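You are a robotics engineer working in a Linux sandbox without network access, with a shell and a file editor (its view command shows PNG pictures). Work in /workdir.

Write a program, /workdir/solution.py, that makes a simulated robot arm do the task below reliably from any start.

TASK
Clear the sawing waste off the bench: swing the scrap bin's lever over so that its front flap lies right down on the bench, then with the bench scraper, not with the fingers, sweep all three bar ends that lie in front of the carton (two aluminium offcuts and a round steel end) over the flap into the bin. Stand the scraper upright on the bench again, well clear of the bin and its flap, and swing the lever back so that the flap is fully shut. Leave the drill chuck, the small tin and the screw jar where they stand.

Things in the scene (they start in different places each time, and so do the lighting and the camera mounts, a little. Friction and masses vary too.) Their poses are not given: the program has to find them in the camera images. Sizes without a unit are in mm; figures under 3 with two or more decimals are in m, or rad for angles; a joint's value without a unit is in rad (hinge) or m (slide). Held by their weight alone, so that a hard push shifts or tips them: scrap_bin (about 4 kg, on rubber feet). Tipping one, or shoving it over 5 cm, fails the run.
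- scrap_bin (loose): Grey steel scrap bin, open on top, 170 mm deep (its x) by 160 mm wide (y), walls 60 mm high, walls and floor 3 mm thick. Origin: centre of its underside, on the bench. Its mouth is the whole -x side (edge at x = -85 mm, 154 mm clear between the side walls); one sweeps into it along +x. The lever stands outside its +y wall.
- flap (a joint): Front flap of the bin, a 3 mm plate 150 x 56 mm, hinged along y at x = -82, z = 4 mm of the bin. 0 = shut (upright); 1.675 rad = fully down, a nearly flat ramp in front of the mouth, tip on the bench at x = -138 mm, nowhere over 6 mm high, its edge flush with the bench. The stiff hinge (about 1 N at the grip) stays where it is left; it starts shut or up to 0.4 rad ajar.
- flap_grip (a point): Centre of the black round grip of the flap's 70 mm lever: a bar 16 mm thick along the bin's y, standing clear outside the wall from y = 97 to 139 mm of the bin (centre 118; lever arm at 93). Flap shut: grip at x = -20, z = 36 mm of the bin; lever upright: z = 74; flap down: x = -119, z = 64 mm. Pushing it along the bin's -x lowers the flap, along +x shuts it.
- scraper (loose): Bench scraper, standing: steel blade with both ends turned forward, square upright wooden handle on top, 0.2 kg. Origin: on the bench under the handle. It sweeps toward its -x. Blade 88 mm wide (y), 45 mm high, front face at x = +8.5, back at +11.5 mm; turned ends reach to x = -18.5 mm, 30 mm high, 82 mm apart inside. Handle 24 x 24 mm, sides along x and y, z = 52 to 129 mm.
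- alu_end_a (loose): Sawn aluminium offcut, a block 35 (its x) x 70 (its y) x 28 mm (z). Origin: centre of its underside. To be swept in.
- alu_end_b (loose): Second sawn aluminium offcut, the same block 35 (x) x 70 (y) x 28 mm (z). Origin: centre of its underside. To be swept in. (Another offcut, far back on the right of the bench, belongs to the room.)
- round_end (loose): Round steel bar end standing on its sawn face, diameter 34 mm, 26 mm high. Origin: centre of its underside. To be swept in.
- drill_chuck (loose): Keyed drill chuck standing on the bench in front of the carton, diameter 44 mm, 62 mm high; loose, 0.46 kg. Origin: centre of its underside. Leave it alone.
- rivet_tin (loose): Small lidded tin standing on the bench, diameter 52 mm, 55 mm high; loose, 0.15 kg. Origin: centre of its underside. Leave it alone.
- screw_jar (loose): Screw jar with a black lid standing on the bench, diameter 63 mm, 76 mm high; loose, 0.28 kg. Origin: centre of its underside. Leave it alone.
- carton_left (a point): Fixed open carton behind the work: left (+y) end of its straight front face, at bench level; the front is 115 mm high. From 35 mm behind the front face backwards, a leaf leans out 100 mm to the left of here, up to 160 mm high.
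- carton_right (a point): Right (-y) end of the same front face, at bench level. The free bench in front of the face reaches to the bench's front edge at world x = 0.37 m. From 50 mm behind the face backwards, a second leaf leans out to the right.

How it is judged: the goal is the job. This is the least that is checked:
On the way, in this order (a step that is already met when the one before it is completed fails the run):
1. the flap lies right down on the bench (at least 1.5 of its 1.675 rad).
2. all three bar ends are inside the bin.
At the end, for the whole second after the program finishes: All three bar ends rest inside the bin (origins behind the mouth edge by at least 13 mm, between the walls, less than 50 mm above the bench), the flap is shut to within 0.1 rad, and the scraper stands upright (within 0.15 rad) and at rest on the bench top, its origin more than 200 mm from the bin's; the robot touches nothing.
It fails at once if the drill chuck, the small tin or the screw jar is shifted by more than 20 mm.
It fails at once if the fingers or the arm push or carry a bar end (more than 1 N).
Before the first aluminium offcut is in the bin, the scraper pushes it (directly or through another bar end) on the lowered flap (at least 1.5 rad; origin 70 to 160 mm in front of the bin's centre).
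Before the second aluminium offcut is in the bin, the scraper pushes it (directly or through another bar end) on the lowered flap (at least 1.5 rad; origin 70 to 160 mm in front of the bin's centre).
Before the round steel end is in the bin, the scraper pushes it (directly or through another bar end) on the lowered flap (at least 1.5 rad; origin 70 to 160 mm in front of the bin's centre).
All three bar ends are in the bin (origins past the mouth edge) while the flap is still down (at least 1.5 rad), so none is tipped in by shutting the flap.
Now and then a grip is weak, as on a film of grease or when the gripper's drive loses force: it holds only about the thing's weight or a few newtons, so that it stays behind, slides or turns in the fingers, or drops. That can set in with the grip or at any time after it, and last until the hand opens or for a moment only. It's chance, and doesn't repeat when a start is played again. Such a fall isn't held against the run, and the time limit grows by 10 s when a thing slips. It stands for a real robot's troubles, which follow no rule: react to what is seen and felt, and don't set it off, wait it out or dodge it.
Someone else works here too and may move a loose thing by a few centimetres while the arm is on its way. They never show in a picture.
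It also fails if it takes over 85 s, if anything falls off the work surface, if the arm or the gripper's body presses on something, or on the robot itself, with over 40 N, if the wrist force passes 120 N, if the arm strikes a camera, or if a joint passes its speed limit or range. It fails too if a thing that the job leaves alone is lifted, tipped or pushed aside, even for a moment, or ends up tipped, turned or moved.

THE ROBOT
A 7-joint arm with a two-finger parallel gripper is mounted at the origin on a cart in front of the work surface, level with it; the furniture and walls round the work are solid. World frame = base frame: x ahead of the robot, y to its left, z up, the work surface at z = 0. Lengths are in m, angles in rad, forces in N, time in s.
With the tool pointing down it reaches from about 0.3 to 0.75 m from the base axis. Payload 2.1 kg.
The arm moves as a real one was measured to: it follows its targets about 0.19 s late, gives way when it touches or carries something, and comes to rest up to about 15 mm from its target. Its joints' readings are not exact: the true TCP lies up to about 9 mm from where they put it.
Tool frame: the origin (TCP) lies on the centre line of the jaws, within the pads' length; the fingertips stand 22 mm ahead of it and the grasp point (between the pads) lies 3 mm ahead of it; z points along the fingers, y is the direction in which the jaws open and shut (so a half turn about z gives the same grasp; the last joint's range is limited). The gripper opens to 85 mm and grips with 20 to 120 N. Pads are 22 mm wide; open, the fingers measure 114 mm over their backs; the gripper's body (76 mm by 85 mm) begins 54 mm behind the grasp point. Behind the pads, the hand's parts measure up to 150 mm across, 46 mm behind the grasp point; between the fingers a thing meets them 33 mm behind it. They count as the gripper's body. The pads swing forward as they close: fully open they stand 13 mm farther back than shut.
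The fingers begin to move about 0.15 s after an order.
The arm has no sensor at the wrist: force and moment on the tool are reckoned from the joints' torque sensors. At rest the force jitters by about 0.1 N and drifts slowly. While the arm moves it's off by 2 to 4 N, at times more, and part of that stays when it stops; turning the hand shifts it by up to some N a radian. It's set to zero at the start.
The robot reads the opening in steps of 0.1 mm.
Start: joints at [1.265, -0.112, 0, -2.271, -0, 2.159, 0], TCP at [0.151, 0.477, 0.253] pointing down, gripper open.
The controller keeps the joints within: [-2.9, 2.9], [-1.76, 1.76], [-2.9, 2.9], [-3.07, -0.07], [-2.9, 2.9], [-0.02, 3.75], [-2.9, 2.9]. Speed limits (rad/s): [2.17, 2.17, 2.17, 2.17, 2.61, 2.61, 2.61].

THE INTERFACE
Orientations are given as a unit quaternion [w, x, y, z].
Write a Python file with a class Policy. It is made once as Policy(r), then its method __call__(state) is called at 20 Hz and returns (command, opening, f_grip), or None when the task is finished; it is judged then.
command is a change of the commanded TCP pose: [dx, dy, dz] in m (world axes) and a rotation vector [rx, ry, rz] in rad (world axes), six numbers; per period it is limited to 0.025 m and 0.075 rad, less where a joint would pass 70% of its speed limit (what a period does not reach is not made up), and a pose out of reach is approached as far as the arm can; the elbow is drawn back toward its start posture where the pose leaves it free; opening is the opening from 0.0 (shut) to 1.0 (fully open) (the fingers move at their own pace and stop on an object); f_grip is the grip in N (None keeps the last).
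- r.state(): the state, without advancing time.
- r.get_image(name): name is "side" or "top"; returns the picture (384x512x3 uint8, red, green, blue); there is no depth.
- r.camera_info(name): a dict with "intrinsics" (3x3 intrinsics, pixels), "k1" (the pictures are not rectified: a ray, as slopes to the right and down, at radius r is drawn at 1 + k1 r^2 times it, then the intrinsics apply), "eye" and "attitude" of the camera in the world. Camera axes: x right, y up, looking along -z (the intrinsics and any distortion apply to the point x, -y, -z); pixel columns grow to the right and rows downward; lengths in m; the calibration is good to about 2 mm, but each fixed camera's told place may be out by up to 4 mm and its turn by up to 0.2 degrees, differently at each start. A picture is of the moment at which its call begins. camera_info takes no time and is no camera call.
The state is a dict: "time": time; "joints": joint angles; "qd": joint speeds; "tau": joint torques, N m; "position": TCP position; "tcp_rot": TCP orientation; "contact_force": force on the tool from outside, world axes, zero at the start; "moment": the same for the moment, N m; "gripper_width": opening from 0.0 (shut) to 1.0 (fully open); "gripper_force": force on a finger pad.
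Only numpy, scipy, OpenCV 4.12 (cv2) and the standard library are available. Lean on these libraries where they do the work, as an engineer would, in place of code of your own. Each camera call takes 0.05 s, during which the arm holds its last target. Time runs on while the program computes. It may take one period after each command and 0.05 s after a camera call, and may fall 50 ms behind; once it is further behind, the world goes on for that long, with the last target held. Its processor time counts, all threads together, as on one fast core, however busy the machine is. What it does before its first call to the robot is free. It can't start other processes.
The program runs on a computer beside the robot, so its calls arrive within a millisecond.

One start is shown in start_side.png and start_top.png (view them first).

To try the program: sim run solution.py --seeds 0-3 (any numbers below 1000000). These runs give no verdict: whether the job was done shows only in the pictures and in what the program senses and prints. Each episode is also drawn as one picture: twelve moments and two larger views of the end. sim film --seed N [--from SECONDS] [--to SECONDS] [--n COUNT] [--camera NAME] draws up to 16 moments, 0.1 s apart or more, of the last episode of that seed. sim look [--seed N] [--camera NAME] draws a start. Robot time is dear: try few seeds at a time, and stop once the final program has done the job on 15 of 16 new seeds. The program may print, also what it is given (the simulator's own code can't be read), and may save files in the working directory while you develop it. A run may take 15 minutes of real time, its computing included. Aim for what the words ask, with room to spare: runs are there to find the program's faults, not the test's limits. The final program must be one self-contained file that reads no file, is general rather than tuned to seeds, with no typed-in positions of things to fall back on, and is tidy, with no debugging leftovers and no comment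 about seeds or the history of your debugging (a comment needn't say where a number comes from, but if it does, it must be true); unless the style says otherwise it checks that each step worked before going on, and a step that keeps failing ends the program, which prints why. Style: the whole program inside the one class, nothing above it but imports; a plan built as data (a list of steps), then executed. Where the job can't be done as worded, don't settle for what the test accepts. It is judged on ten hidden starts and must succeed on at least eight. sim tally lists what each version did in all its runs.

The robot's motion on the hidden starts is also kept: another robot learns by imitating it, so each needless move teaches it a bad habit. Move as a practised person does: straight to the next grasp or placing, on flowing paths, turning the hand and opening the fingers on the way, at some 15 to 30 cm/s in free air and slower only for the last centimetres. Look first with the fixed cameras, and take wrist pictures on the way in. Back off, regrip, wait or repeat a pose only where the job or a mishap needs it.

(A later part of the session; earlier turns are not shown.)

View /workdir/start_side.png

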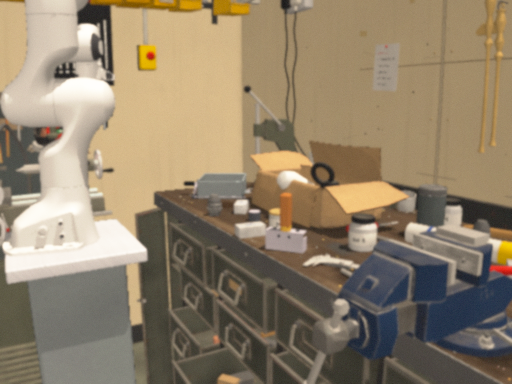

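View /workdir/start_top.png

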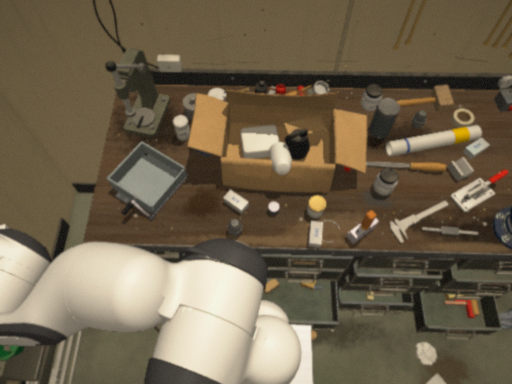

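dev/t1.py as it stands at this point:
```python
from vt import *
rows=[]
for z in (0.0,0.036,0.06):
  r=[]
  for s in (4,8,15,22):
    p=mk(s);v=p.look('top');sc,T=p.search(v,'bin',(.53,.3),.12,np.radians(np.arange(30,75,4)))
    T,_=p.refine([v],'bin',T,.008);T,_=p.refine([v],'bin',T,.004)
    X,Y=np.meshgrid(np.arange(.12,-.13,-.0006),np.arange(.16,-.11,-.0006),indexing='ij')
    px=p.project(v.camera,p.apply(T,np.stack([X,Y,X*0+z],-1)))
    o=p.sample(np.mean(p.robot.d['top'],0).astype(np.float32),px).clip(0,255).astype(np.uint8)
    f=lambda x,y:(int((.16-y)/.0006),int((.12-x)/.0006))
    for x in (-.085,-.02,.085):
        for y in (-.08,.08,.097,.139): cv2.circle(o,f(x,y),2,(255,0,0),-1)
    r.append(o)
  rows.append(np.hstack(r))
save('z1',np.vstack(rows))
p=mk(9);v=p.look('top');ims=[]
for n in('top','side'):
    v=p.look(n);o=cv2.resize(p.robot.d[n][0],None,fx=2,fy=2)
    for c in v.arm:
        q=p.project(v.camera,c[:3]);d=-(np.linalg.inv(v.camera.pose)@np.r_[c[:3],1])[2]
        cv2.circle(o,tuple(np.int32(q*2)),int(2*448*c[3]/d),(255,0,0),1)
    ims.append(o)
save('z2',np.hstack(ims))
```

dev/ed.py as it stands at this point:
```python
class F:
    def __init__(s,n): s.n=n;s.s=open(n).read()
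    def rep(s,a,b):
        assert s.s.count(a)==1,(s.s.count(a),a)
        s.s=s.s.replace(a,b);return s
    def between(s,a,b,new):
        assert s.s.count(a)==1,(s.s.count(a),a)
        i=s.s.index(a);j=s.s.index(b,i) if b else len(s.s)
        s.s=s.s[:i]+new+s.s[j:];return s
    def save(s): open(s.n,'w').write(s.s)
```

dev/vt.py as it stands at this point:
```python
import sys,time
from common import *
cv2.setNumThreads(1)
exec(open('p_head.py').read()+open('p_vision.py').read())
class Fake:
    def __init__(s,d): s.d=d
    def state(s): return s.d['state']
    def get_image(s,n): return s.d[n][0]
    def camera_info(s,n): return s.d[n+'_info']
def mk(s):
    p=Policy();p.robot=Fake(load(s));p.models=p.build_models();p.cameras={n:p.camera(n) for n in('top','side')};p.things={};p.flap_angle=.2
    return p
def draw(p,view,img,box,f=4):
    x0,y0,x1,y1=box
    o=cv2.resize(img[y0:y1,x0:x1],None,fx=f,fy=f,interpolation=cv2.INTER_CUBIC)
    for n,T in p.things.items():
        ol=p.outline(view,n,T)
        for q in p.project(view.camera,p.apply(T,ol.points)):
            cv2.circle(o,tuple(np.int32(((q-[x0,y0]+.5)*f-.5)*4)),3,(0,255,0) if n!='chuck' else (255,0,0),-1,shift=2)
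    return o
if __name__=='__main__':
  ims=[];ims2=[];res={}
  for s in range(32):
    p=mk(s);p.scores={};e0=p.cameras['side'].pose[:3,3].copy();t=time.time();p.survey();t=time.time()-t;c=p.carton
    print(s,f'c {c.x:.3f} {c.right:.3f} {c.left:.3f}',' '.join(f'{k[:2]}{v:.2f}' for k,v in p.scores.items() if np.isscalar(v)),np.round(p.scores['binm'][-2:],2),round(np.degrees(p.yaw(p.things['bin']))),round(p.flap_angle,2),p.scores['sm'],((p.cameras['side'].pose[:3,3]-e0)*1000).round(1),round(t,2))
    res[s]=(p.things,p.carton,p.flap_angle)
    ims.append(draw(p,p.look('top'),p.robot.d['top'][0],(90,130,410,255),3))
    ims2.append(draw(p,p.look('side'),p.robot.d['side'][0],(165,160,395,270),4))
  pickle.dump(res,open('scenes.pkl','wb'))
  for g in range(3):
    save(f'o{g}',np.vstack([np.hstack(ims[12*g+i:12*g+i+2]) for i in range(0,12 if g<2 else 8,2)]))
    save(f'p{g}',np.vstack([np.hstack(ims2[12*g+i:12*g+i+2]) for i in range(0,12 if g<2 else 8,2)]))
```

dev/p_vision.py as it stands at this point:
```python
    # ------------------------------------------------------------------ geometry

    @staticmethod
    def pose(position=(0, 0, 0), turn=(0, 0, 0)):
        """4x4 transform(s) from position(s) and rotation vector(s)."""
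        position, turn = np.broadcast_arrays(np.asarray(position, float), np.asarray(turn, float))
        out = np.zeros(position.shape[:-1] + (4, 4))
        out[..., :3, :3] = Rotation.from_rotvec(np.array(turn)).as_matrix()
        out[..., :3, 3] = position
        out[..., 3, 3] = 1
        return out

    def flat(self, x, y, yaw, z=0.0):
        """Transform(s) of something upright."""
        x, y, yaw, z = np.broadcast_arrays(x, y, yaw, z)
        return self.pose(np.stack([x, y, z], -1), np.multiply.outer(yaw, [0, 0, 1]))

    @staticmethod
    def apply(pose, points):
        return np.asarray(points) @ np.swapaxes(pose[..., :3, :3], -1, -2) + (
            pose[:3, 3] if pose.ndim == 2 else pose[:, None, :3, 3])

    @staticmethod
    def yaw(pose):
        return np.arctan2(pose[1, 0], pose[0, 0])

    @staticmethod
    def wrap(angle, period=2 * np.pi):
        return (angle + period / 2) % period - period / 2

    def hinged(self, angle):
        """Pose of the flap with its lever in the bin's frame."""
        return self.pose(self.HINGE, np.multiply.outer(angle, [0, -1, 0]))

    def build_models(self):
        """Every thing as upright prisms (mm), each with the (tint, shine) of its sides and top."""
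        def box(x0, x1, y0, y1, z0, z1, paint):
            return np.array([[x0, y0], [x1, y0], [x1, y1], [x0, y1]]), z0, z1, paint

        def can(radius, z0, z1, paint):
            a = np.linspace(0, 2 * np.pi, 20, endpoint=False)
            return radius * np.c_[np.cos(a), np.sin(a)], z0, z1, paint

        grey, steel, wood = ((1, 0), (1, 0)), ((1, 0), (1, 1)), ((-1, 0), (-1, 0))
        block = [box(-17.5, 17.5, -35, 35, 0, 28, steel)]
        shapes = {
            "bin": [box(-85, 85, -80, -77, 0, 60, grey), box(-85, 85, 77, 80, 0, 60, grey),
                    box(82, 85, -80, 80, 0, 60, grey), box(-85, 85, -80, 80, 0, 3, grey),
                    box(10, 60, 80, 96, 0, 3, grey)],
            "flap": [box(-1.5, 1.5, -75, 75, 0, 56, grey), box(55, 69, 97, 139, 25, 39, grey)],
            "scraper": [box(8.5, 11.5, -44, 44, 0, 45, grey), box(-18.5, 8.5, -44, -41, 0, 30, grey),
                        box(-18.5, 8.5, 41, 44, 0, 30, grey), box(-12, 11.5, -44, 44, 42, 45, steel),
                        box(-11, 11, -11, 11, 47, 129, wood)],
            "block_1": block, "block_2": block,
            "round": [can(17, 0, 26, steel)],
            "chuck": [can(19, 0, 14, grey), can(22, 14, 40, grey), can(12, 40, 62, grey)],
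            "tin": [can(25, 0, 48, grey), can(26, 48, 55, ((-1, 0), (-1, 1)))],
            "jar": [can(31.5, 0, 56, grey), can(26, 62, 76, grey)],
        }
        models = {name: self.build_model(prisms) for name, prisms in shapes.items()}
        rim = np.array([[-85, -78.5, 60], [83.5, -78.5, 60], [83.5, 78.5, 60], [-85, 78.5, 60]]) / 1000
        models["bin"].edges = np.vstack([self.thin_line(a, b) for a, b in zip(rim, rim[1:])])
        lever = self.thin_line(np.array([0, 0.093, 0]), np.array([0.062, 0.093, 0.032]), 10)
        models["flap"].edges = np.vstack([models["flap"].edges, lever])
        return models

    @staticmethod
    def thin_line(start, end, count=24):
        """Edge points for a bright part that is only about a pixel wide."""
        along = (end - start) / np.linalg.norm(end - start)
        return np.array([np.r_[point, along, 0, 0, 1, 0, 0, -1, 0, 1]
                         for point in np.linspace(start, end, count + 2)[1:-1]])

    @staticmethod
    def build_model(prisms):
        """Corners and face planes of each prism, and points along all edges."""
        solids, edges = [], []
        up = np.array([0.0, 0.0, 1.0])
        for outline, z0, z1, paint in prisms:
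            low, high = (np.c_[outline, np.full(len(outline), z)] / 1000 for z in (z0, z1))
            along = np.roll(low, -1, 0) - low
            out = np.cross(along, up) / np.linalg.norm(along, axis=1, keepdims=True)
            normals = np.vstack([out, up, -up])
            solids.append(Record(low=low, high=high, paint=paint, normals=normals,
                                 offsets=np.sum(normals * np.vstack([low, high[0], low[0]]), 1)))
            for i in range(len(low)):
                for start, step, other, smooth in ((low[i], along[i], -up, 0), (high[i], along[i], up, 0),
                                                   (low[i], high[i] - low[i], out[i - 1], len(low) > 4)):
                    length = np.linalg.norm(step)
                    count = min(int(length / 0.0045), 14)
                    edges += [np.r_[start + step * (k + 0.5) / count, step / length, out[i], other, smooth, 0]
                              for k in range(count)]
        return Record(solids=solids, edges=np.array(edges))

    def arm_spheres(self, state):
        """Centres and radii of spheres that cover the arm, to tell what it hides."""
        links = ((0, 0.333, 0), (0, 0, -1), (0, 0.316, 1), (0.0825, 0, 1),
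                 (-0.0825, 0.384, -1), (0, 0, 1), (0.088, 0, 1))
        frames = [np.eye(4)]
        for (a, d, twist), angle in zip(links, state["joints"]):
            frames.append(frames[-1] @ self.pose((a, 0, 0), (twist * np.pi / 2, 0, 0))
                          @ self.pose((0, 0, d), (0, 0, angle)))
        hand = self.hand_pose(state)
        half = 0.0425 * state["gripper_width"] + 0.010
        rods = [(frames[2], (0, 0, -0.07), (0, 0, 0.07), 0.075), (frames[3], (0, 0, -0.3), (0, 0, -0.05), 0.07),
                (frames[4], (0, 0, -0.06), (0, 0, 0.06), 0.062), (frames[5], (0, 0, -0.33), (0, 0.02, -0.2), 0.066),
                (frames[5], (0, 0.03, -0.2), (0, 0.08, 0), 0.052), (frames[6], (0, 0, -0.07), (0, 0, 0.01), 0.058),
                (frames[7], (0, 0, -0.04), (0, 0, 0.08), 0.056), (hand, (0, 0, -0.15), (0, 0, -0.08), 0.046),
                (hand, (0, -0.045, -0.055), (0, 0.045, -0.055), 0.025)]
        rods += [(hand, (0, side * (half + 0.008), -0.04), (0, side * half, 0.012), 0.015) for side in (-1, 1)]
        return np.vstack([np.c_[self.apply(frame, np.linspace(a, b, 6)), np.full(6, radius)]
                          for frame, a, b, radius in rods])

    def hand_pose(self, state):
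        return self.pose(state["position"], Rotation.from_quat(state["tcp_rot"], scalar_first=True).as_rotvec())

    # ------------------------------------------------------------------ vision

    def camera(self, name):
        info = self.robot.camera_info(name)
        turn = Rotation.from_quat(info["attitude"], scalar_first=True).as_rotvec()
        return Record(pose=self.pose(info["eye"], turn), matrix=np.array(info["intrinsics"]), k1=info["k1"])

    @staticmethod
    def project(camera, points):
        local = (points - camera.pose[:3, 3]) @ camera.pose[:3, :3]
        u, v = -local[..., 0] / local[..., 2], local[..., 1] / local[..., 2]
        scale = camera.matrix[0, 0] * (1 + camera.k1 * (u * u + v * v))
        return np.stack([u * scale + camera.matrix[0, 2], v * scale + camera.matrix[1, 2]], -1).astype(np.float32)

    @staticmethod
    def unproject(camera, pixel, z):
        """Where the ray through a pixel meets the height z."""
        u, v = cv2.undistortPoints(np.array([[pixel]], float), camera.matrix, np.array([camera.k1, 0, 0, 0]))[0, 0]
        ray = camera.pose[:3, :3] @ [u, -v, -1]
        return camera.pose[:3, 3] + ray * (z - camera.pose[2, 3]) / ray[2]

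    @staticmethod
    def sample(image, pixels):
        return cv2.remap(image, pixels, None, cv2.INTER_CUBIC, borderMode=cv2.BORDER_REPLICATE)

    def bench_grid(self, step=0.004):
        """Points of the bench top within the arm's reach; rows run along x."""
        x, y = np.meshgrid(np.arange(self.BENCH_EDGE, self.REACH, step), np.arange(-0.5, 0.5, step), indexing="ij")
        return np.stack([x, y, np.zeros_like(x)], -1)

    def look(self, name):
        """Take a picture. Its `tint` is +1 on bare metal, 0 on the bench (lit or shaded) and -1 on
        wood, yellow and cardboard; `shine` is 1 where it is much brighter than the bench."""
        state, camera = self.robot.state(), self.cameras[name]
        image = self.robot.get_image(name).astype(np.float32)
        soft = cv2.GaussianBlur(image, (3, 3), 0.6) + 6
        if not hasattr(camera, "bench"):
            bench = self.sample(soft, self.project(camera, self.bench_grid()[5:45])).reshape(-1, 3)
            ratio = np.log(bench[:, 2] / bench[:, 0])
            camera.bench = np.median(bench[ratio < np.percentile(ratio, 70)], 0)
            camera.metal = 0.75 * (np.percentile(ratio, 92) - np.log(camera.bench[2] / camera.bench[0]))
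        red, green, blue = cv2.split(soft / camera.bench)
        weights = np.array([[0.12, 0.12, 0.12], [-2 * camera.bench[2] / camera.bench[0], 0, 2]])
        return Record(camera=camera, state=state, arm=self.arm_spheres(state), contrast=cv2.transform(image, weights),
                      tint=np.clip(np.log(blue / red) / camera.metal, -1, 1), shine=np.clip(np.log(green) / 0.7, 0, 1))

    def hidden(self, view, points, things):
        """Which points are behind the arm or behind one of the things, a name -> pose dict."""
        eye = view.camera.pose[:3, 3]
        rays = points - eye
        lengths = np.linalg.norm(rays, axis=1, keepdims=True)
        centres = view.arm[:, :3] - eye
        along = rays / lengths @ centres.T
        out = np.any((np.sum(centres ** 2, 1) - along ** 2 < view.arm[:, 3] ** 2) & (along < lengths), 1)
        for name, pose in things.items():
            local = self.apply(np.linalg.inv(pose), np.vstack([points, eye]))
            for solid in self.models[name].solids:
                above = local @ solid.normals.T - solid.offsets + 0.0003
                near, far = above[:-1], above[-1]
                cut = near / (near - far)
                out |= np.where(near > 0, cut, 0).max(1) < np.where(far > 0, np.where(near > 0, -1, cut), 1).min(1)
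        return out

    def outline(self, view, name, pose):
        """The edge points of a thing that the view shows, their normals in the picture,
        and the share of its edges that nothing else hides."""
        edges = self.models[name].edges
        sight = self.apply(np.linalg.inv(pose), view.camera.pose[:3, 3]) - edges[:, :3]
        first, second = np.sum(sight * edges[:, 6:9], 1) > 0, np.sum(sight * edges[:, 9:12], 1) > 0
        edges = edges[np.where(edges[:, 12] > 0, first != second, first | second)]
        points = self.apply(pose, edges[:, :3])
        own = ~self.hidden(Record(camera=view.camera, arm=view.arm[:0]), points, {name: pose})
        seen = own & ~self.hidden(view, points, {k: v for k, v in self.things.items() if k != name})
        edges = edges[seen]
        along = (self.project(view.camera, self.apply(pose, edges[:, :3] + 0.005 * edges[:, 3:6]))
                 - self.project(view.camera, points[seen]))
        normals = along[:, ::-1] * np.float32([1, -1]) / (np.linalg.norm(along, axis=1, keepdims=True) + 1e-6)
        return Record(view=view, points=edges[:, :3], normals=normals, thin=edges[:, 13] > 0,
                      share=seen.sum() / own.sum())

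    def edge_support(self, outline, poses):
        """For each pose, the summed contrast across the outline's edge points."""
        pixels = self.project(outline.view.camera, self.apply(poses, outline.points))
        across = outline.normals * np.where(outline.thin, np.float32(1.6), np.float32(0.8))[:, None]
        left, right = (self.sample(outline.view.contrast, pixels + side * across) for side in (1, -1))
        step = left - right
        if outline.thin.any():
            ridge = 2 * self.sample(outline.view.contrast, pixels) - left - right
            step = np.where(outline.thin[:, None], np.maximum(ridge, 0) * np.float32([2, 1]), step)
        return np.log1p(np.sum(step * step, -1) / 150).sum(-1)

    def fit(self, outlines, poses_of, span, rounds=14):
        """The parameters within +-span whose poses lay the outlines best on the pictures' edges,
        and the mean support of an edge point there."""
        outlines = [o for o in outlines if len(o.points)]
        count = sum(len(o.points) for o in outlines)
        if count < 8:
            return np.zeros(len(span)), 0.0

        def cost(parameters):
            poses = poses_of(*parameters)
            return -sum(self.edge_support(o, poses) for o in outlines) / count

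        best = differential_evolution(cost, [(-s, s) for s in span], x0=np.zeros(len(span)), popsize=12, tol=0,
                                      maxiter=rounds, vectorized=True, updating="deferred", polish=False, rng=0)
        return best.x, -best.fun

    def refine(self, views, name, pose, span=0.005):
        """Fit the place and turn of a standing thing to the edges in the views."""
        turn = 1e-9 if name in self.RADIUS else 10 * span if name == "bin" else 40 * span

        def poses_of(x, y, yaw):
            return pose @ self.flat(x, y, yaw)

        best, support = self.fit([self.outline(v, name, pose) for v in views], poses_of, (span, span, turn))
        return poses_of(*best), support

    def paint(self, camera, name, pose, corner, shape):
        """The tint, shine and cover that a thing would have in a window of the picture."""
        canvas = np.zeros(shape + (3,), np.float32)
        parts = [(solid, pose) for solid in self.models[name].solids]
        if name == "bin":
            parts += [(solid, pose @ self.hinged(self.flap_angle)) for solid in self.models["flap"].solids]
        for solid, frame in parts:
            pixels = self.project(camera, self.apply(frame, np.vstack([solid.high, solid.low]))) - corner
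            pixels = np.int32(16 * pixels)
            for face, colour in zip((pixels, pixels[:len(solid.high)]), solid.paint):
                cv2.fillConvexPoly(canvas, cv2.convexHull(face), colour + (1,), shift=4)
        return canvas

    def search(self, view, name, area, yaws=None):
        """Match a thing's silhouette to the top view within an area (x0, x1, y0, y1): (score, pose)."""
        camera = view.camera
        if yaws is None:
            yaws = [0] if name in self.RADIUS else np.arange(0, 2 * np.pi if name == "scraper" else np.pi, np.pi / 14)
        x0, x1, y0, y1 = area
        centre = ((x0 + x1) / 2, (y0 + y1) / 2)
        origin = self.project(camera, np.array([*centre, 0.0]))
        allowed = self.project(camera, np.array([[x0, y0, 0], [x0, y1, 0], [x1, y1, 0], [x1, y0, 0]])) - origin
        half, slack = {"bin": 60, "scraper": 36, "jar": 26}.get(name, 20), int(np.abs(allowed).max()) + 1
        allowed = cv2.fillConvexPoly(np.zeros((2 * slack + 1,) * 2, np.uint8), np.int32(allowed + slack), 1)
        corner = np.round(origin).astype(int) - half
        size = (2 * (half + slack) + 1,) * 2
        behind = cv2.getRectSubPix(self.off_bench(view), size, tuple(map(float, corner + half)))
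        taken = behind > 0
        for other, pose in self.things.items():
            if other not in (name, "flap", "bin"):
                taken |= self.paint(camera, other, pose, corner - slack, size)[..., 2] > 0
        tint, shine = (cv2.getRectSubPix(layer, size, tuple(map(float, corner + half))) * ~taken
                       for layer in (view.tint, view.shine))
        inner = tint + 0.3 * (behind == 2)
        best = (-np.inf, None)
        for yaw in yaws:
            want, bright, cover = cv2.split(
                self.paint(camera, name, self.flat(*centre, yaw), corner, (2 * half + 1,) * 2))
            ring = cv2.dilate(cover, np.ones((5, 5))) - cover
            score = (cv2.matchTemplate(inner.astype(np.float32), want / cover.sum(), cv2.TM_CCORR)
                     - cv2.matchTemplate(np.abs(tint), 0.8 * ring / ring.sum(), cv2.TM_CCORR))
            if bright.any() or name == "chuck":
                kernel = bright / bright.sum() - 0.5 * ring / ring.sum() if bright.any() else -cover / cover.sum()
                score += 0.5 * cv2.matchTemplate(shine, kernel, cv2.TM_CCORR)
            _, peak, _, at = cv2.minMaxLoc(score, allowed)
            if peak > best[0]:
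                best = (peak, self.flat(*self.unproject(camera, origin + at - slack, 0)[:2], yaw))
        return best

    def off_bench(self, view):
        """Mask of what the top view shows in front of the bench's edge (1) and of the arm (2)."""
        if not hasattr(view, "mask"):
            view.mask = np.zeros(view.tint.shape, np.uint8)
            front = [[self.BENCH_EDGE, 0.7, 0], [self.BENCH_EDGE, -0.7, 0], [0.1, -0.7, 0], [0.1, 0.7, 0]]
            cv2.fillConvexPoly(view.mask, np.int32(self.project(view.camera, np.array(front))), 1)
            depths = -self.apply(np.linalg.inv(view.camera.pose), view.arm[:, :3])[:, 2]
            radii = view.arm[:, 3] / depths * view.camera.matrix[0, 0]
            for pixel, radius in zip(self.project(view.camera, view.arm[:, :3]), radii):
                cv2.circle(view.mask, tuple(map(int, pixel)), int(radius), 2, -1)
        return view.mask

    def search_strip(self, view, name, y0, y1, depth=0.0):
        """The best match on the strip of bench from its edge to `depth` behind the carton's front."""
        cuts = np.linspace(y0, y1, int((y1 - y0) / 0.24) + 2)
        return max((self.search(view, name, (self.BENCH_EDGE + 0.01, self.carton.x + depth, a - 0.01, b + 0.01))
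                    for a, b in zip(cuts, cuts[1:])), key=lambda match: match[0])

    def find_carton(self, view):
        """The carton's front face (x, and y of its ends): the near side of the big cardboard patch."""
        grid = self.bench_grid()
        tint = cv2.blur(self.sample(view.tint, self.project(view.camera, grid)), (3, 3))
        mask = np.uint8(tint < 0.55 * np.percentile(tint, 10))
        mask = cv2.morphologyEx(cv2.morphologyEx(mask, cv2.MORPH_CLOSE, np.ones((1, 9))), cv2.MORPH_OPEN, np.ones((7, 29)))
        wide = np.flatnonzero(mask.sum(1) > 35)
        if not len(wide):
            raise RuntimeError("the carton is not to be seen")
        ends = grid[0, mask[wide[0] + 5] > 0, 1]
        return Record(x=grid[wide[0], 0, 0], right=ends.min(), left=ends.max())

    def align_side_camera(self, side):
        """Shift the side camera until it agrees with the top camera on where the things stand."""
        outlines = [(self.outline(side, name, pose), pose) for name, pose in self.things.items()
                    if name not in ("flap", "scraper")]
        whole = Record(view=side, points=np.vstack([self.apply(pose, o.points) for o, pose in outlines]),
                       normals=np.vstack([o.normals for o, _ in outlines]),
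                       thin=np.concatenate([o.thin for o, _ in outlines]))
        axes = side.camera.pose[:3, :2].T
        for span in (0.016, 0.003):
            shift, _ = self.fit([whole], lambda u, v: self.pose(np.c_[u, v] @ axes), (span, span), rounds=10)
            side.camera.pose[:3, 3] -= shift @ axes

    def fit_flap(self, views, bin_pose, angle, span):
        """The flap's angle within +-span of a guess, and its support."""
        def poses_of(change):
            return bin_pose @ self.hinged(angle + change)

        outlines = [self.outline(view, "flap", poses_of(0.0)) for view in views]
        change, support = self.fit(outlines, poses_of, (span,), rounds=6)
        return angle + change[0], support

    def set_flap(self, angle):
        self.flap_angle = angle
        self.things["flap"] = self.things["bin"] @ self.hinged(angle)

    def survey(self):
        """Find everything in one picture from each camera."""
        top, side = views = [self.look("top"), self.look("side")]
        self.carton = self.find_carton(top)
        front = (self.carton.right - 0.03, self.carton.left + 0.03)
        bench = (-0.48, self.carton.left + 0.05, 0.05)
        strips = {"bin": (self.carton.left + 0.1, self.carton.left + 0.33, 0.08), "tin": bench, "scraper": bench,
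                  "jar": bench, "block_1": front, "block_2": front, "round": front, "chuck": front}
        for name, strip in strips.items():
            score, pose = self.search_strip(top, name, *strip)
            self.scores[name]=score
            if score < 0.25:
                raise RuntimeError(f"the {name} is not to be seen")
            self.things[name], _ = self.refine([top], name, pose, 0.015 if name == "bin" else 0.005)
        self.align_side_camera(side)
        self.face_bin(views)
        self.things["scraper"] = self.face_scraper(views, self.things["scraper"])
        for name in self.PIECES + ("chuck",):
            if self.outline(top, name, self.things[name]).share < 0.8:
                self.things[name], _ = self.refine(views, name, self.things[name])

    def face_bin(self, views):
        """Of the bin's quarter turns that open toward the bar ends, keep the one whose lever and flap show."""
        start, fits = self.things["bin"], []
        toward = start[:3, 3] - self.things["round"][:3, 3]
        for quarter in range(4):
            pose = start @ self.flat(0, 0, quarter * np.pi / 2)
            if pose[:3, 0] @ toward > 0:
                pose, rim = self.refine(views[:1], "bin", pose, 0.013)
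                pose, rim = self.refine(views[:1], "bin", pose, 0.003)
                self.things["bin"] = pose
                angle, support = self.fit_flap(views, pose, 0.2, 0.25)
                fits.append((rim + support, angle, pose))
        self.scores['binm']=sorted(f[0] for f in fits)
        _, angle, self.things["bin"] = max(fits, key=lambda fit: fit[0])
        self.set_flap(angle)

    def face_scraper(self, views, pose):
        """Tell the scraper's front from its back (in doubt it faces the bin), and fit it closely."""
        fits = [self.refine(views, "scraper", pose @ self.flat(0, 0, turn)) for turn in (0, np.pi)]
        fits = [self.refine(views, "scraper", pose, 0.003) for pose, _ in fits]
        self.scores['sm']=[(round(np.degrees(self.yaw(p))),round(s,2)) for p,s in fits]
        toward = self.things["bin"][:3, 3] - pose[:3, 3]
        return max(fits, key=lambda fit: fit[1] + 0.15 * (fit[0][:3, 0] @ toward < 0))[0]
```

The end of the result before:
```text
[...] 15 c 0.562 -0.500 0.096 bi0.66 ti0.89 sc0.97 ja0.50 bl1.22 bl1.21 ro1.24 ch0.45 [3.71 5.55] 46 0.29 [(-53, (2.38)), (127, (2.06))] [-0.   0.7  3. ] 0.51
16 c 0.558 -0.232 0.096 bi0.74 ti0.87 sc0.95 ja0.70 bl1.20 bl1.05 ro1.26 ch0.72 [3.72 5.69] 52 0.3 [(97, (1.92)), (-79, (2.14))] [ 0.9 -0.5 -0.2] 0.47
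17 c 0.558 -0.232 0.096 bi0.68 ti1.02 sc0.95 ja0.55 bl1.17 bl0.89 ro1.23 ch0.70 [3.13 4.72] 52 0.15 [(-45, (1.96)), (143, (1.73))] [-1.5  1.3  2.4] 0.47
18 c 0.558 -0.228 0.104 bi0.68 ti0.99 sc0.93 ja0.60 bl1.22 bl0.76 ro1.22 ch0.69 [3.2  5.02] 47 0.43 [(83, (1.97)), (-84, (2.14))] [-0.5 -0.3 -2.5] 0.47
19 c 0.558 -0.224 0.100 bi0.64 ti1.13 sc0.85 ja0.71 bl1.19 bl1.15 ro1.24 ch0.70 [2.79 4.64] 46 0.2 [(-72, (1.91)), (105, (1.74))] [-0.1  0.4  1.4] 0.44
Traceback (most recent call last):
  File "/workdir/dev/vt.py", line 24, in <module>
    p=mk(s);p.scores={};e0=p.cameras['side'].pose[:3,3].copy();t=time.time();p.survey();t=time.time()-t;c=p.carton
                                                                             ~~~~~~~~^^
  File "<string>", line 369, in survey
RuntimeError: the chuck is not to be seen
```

```bash
cd /workdir/dev; cat > t1.py <<'E'
from vt import *
ims=[]
for s in (20,3,11,14):
    p=mk(s);p.scores={}
    try:p.survey()
    except Exception as e: print(e)
    print(p.scores)
    v=p.look('top');box=(90,130,410,255)
    t=np.repeat((128+127*v.tint)[...,None],3,2).astype(np.uint8);t[...,0]=np.where(p.off_bench(v)>0,255,t[...,0])
    ims.append(np.hstack([draw(p,v,p.robot.d['top'][0],box,3),draw(p,v,t,box,3)]))
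save('z1',np.vstack(ims))
E
python3 t1.py
```

View /workdir/pics/z1.png

```text
the chuck is not to be seen
{'bin': 0.6289328336715698, 'tin': 0.9926598072052002, 'scraper': 0.9578242301940918, 'jar': 0.6019242405891418, 'block_1': 1.1008505821228027, 'block_2': 0.6364685893058777, 'round': 1.2348625659942627, 'chuck': 0.13779547810554504}
{'bin': 0.6584007740020752, 'tin': 1.0184171199798584, 'scraper': 0.9070067405700684, 'jar': 0.73752760887146, 'block_1': 1.2127017974853516, 'block_2': 1.1766082048416138, 'round': 1.2228091955184937, 'chuck': 0.6666308641433716, 'binm': [np.float64(2.8744125366210938), np.float64(3.086690664291382)], 'sm': [(-64, np.float64(1.96)), (111, np.float64(1.78))]}
{'bin': 0.6612437963485718, 'tin': 0.8730772137641907, 'scraper': 0.8323779106140137, 'jar': 0.7045435905456543, 'block_1': 1.1175676584243774, 'block_2': 1.0833463668823242, 'round': 1.2125916481018066, 'chuck': 0.3598998486995697, 'binm': [np.float64(3.4712116718292236), np.float64(5.086869835853577)], 'sm': [(-125, np.float64(2.07)), (47, np.float64(1.74))]}
{'bin': 0.779255747795105, 'tin': 0.97867751121521, 'scraper': 1.0117809772491455, 'jar': 0.5762228965759277, 'block_1': 1.1758344173431396, 'block_2': 0.6140830516815186, 'round': 1.2364200353622437, 'chuck': 0.6650269031524658, 'binm': [np.float64(3.5574841499328613), np.float64(5.13883650302887)], 'sm': [(-146, np.float64(2.0)), (37, np.float64(1.76))]}
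```

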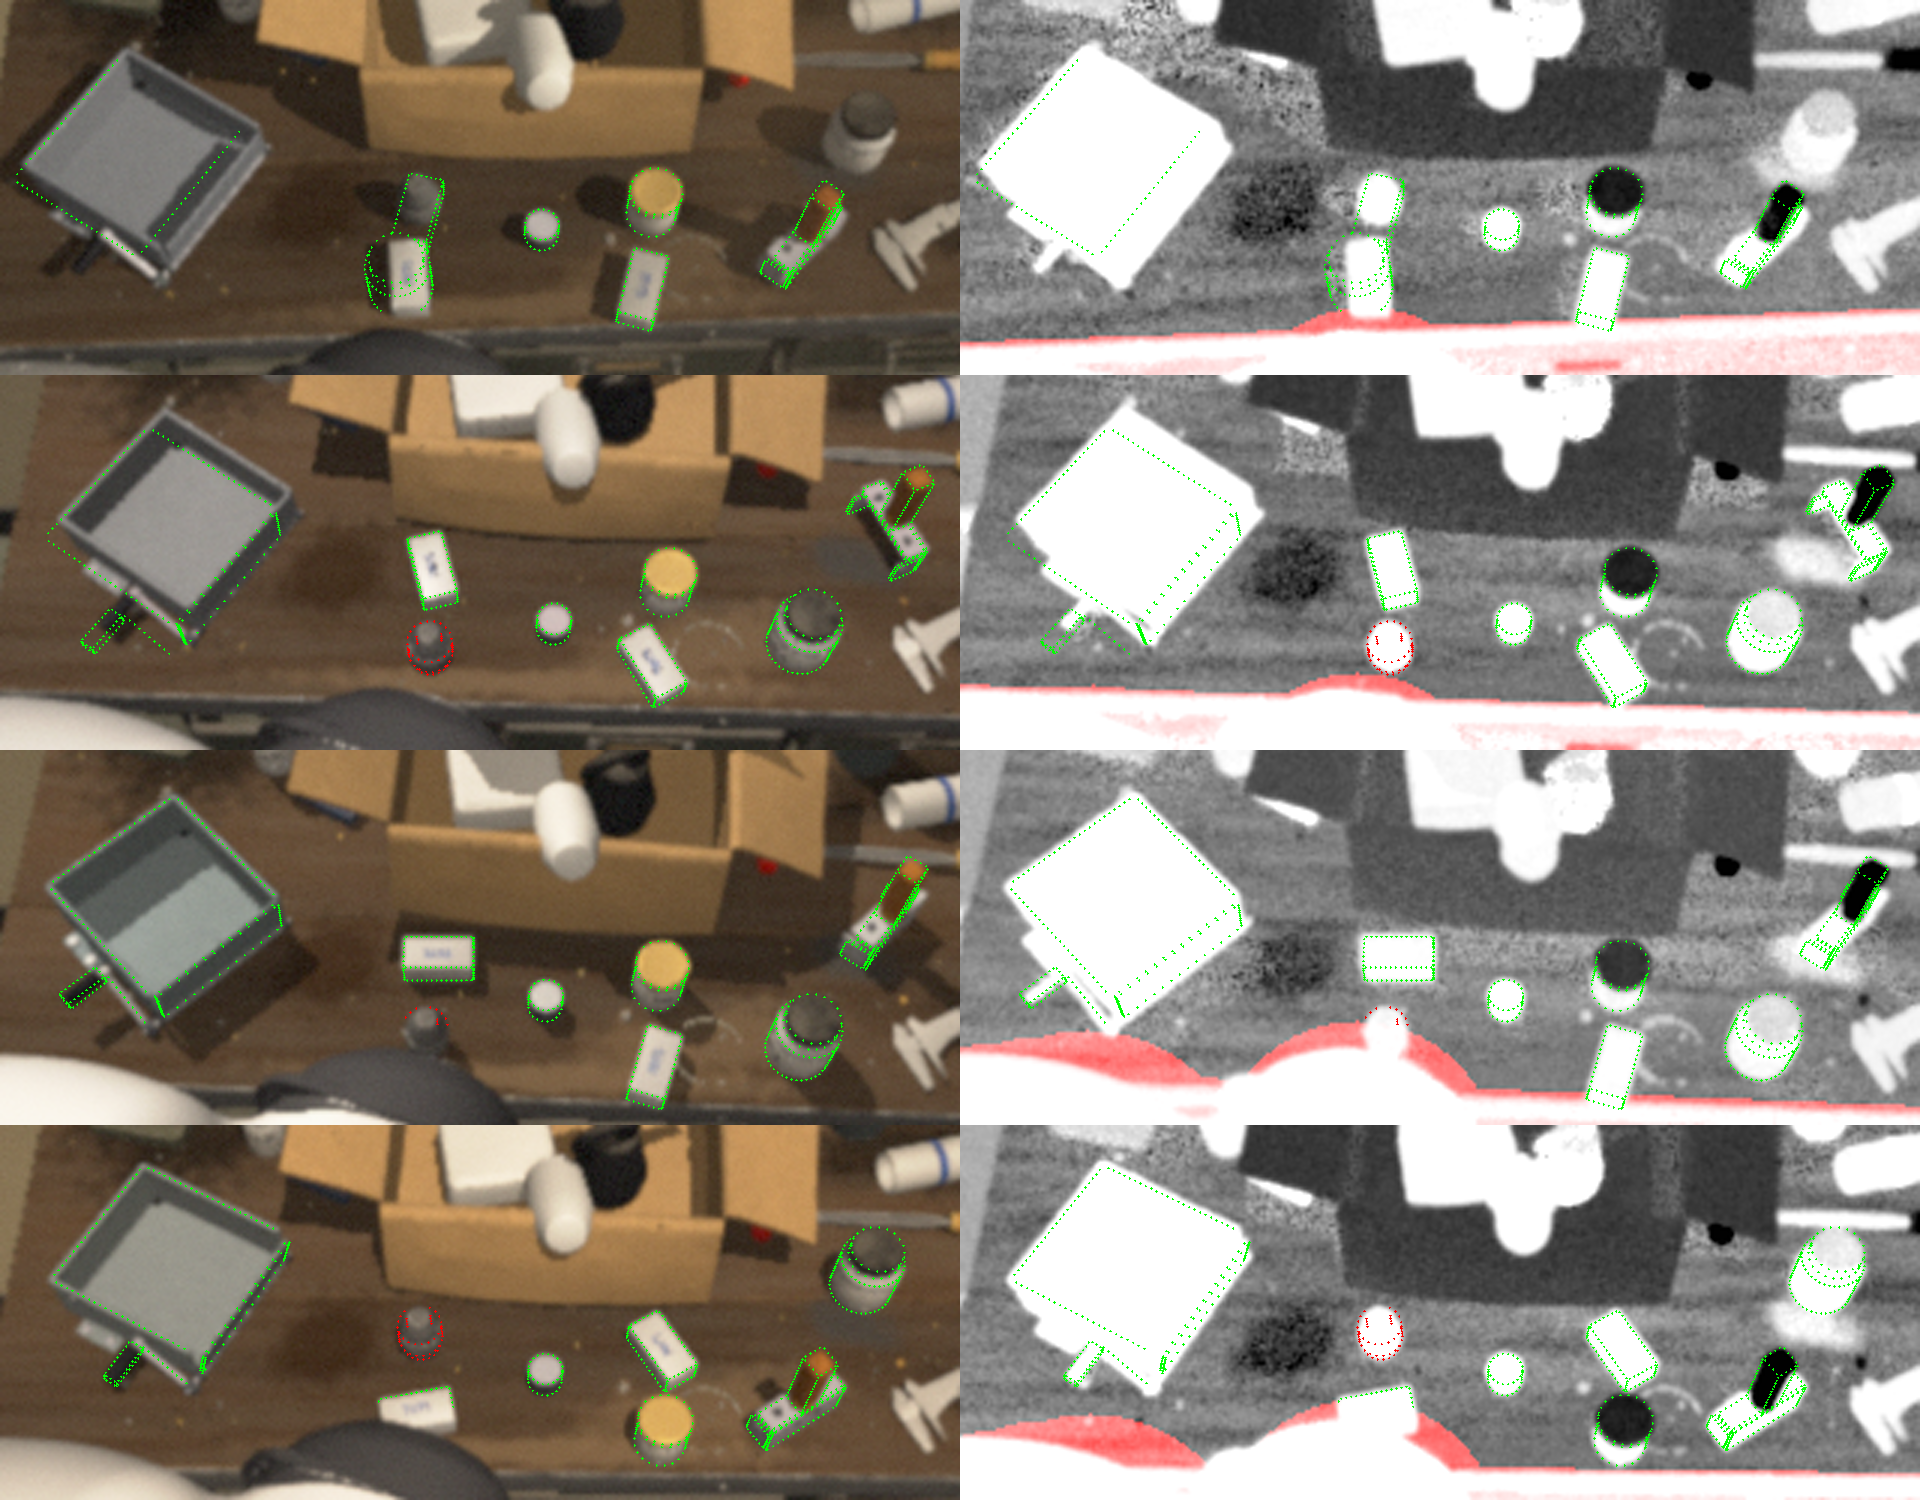

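```bash
cd /workdir/dev; python3 - <<'E'
from ed import F
f=F('p_vision.py')
f.rep("box(10, 60, 80, 96, 0, 3, grey)","box(-88, 60, 80, 96, 0, 3, grey)")
f.rep("(frames[4], (0, 0, -0.06), (0, 0, 0.06), 0.062)","(frames[4], (0, 0, -0.052), (0, 0, 0.052), 0.062)")
f.rep("((-1, 0), (-1, 0))\n","((-1, 0), (-1, 0))\n        dark, yellow = ((1, -1), (1, -1)), ((-1, 0), (-1, 1))\n")
f.rep("[can(19, 0, 14, grey), can(22, 14, 40, grey), can(12, 40, 62, grey)]","[can(19, 0, 14, dark), can(22, 14, 40, dark), can(12, 40, 62, dark)]")
f.rep("((-1, 0), (-1, 1)))]","yellow)]").rep("can(26, 62, 76, grey)","can(26, 62, 76, dark)")
f.between('''            if bright.any() or name''','            _, peak','''            if bright.any():
                kernel = bright / np.abs(bright).sum() - 0.5 * bright.max() * ring / ring.sum()
                score += 0.5 * cv2.matchTemplate(shine, kernel, cv2.TM_CCORR)
''')
f.rep('''            yaws = [0] if name in self.RADIUS else np.arange(0, 2 * np.pi if name == "scraper" else np.pi, np.pi / 14)''',
'''            yaws = [0] if name in self.RADIUS else np.arange(0, np.pi, np.pi / 14)''')
f.rep("        return best\n\n    def off","        return best[0] / self.FULL_MATCH.get(name, 1.2), best[1]\n\n    def off")
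f.rep('''(x0, x1, y0, y1): (score, pose)."""''','''(x0, x1, y0, y1).
        Gives the score, about 1 for a clear view, and the pose."""''')
f.rep('''        ends = grid[0, mask[wide[0] + 5] > 0, 1]
''','''        _, patches = cv2.connectedComponents(mask[wide[0] + 5:wide[0] + 6])
        ends = grid[0, patches[0] == np.bincount(patches[0])[1:].argmax() + 1, 1]
''')
f.between("        for name, strip in strips.items():","        self.align_side_camera(side)",'''        matches = {name: self.search_strip(top, name, *strip) for name, strip in strips.items()}
        while matches:
            name = max(matches, key=lambda key: matches[key][0])
            score, pose = matches.pop(name)
            self.scores[name]=score
            if score < 0.4:
                raise RuntimeError(f"the {name} is not to be seen")
            self.things[name], _ = self.refine([top], name, pose, 0.012 if name == "bin" else 0.005)
            for other, (_, rival) in matches.items():
                if self.distance(pose, rival) < 0.06:
                    matches[other] = self.search_strip(top, other, *strips[other])
''')
f.rep('''    @staticmethod
    def wrap(''','''    @staticmethod
    def distance(a, b):
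        return np.linalg.norm(a[:2, 3] - b[:2, 3])

    @staticmethod
    def around(pose, span):
        return pose[0, 3] - span, pose[0, 3] + span, pose[1, 3] - span, pose[1, 3] + span

    @staticmethod
    def wrap(''')
f.rep('''                pose, rim = self.refine(views[:1], "bin", pose, 0.013)
''','''                _, pose = self.search(views[0], "bin", self.around(pose, 0.03), self.yaw(pose) + np.arange(-2, 3) / 12)
                pose, rim = self.refine(views[:1], "bin", pose, 0.009)
''')
f.save()
F('p_head.py').rep('    RADIUS','    FULL_MATCH = {"bin": 0.7, "tin": 0.95, "scraper": 0.9, "jar": 0.65, "chuck": 0.7}\n    RADIUS').save()
E
export OMP_NUM_THREADS=1 OPENBLAS_NUM_THREADS=1; python3 vt.py | sed 's/np.float[0-9]*//g'
```

```text
0 c 0.562 -0.232 0.096 bl1.07 ti1.06 ro1.03 bi1.00 ch0.98 bl0.97 sc0.95 ja0.83 [2.59 5.04] 45 0.36 [(96, (1.77)), (-71, (2.14))] [ 3.8 -1.4  3. ] 0.43
1 c 0.558 -0.228 0.092 bi1.15 ti1.06 bl1.05 ja1.03 ro1.02 ch1.00 bl0.98 sc0.95 [2.8  4.91] 64 0.17 [(140, (1.96)), (-31, (2.25))] [-7.2  4.5  2.5] 0.41
2 c 0.566 -0.232 0.100 bl1.02 bi1.00 ro0.99 sc0.99 ch0.97 bl0.95 ti0.92 ja0.77 [2.7  5.51] 47 0.31 [(42, (1.94)), (-135, (2.28))] [ 4.1 -2.7 -2.6] 0.45
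3 c 0.562 -0.232 0.096 ti1.07 ja1.05 ro1.02 bl1.01 bi1.01 sc1.00 bl0.98 ch0.94 [2.89 4.91] 57 0.09 [(111, (1.78)), (-64, (1.95))] [0.9 0.1 2.7] 0.43
4 c 0.554 -0.232 0.100 bl1.05 bi1.05 ro1.03 ja1.03 ch1.00 bl0.99 sc0.78 ti0.76 [3.33 5.83] 46 0.29 [(57, (1.85)), (-121, (2.14))] [-5.1  3.2  1.4] 0.43
5 c 0.558 -0.232 0.092 bi1.18 bl1.04 ro1.01 ja0.99 bl0.98 ch0.92 sc0.72 ti0.70 [3.42 5.52] 51 0.07 [(33, (1.78)), (-146, (1.96))] [ 0.3 -1.  -3.9] 0.43
6 c 0.566 -0.236 0.100 bi1.08 ro1.04 ti1.00 bl1.00 bl0.98 ch0.96 ja0.93 sc0.87 [2.88 5.47] 53 0.45 [(67, (1.92)), (-97, (1.92))] [ 0.9 -0.9 -2. ] 0.42
7 c 0.562 -0.232 0.096 bi1.11 ja1.08 bl1.07 ro1.04 ti1.03 ch1.03 bl0.95 sc0.89 [3.08 5.28] 50 0.2 [(90, (1.85)), (-87, (1.92))] [ 5.4 -2.7  0.9] 0.45
8 c 0.558 -0.232 0.096 sc1.04 bi1.04 ro1.03 bl1.03 bl1.02 ch0.91 ti0.88 ja0.82 [2.91 5.47] 60 0.4 [(69, (2.25)), (-95, (2.41))] [-2.6  2.   2.3] 0.46
9 c 0.566 -0.232 0.088 bi1.09 ro1.03 ja1.02 ch0.99 bl0.98 bl0.95 ti0.84 sc0.76 [3.12 5.72] 60 0.34 [(44, (1.94)), (-124, (2.34))] [ 8.2 -4.1  1.1] 0.45
10 c 0.558 -0.232 0.096 ti1.10 bi1.08 sc1.06 ro1.03 bl1.01 bl1.03 ch0.97 ja0.81 [2.67 4.49] 48 0.26 [(107, (1.77)), (-69, (2.17))] [ 2.1 -1.6 -2.4] 0.44
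11 c 0.554 -0.232 0.096 bi1.02 ro1.01 ja0.97 bl0.93 ti0.92 bl0.90 sc0.81 ch0.74 [2.82 5.1 ] 46 0.12 [(47, (1.73)), (-125, (2.07))] [-4.3  1.5 -3.8] 0.45
12 c 0.558 -0.228 0.084 bi1.06 ro1.04 bl1.03 sc1.01 bl1.00 ch0.97 ti0.95 ja0.77 [3.31 5.41] 49 0.22 [(56, (2.21)), (-119, (2.78))] [ 5.2 -2.5  1.2] 0.47
13 c 0.562 -0.232 0.096 ti1.20 bi1.08 bl1.05 ch1.04 ro1.04 sc1.04 bl1.02 ja0.77 [2.73 4.88] 50 0.1 [(54, (2.09)), (-126, (2.53))] [ 3.  -1.6 -0.3] 0.44
14 c 0.558 -0.224 0.108 bi1.18 ro1.03 ti1.03 sc1.00 bl0.96 ch0.95 bl0.83 ja0.70 [2.91 5.13] 62 0.31 [(37, (1.76)), (-146, (2.0))] [-1.   1.2  3.1] 0.48
15 c 0.562 -0.232 0.096 ro1.03 sc1.03 bl1.02 bi1.02 bl0.99 ti0.93 ch0.93 ja0.63 [3.16 5.56] 46 0.28 [(127, (2.0)), (-53, (2.35))] [-0.8  1.2  3.8] 0.44
16 c 0.558 -0.232 0.096 bi1.14 sc1.06 ro1.05 bl1.04 ch1.03 bl0.99 ja0.97 ti0.91 [3.04 5.68] 52 0.3 [(96, (1.92)), (-79, (2.14))] [ 0.6 -0.4 -0.3] 0.43
17 c 0.558 -0.232 0.096 ti1.07 bi1.06 ro1.03 ch1.00 sc0.97 bl0.90 bl0.98 ja0.72 [2.58 4.73] 52 0.15 [(143, (1.73)), (-45, (1.96))] [-1.2  1.2  2.4] 0.41
18 c 0.558 -0.228 0.104 bi1.06 ti1.04 sc1.04 ro1.02 bl1.01 ch0.98 bl0.92 ja0.75 [2.76 5.02] 47 0.43 [(82, (1.96)), (-84, (2.16))] [-0.8 -0.1 -2.2] 0.46
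19 c 0.558 -0.224 0.100 ti1.19 bl1.06 ro1.03 ja1.02 bi1.00 ch0.99 bl0.99 sc0.88 [2.78 4.64] 46 0.2 [(105, (1.73)), (-71, (1.91))] [-0.3  0.5  1.5] 0.43
20 c 0.558 -0.236 0.096 ti1.04 ro1.03 bi0.99 bl0.93 bl0.92 sc0.90 ch0.86 ja0.68 [2.77 4.83] 56 0.13 [(52, (1.93)), (-127, (2.34))] [ 1.3 -0.4  1.4] 0.44
Traceback (most recent call last):
  File "/workdir/dev/vt.py", line 24, in <module>
    p=mk(s);p.scores={};e0=p.cameras['side'].pose[:3,3].copy();t=time.time();p.survey();t=time.time()-t;c=p.carton
                                                                             ~~~~~~~~^^
  File "<string>", line 383, in survey
RuntimeError: the bin is not to be seen
```

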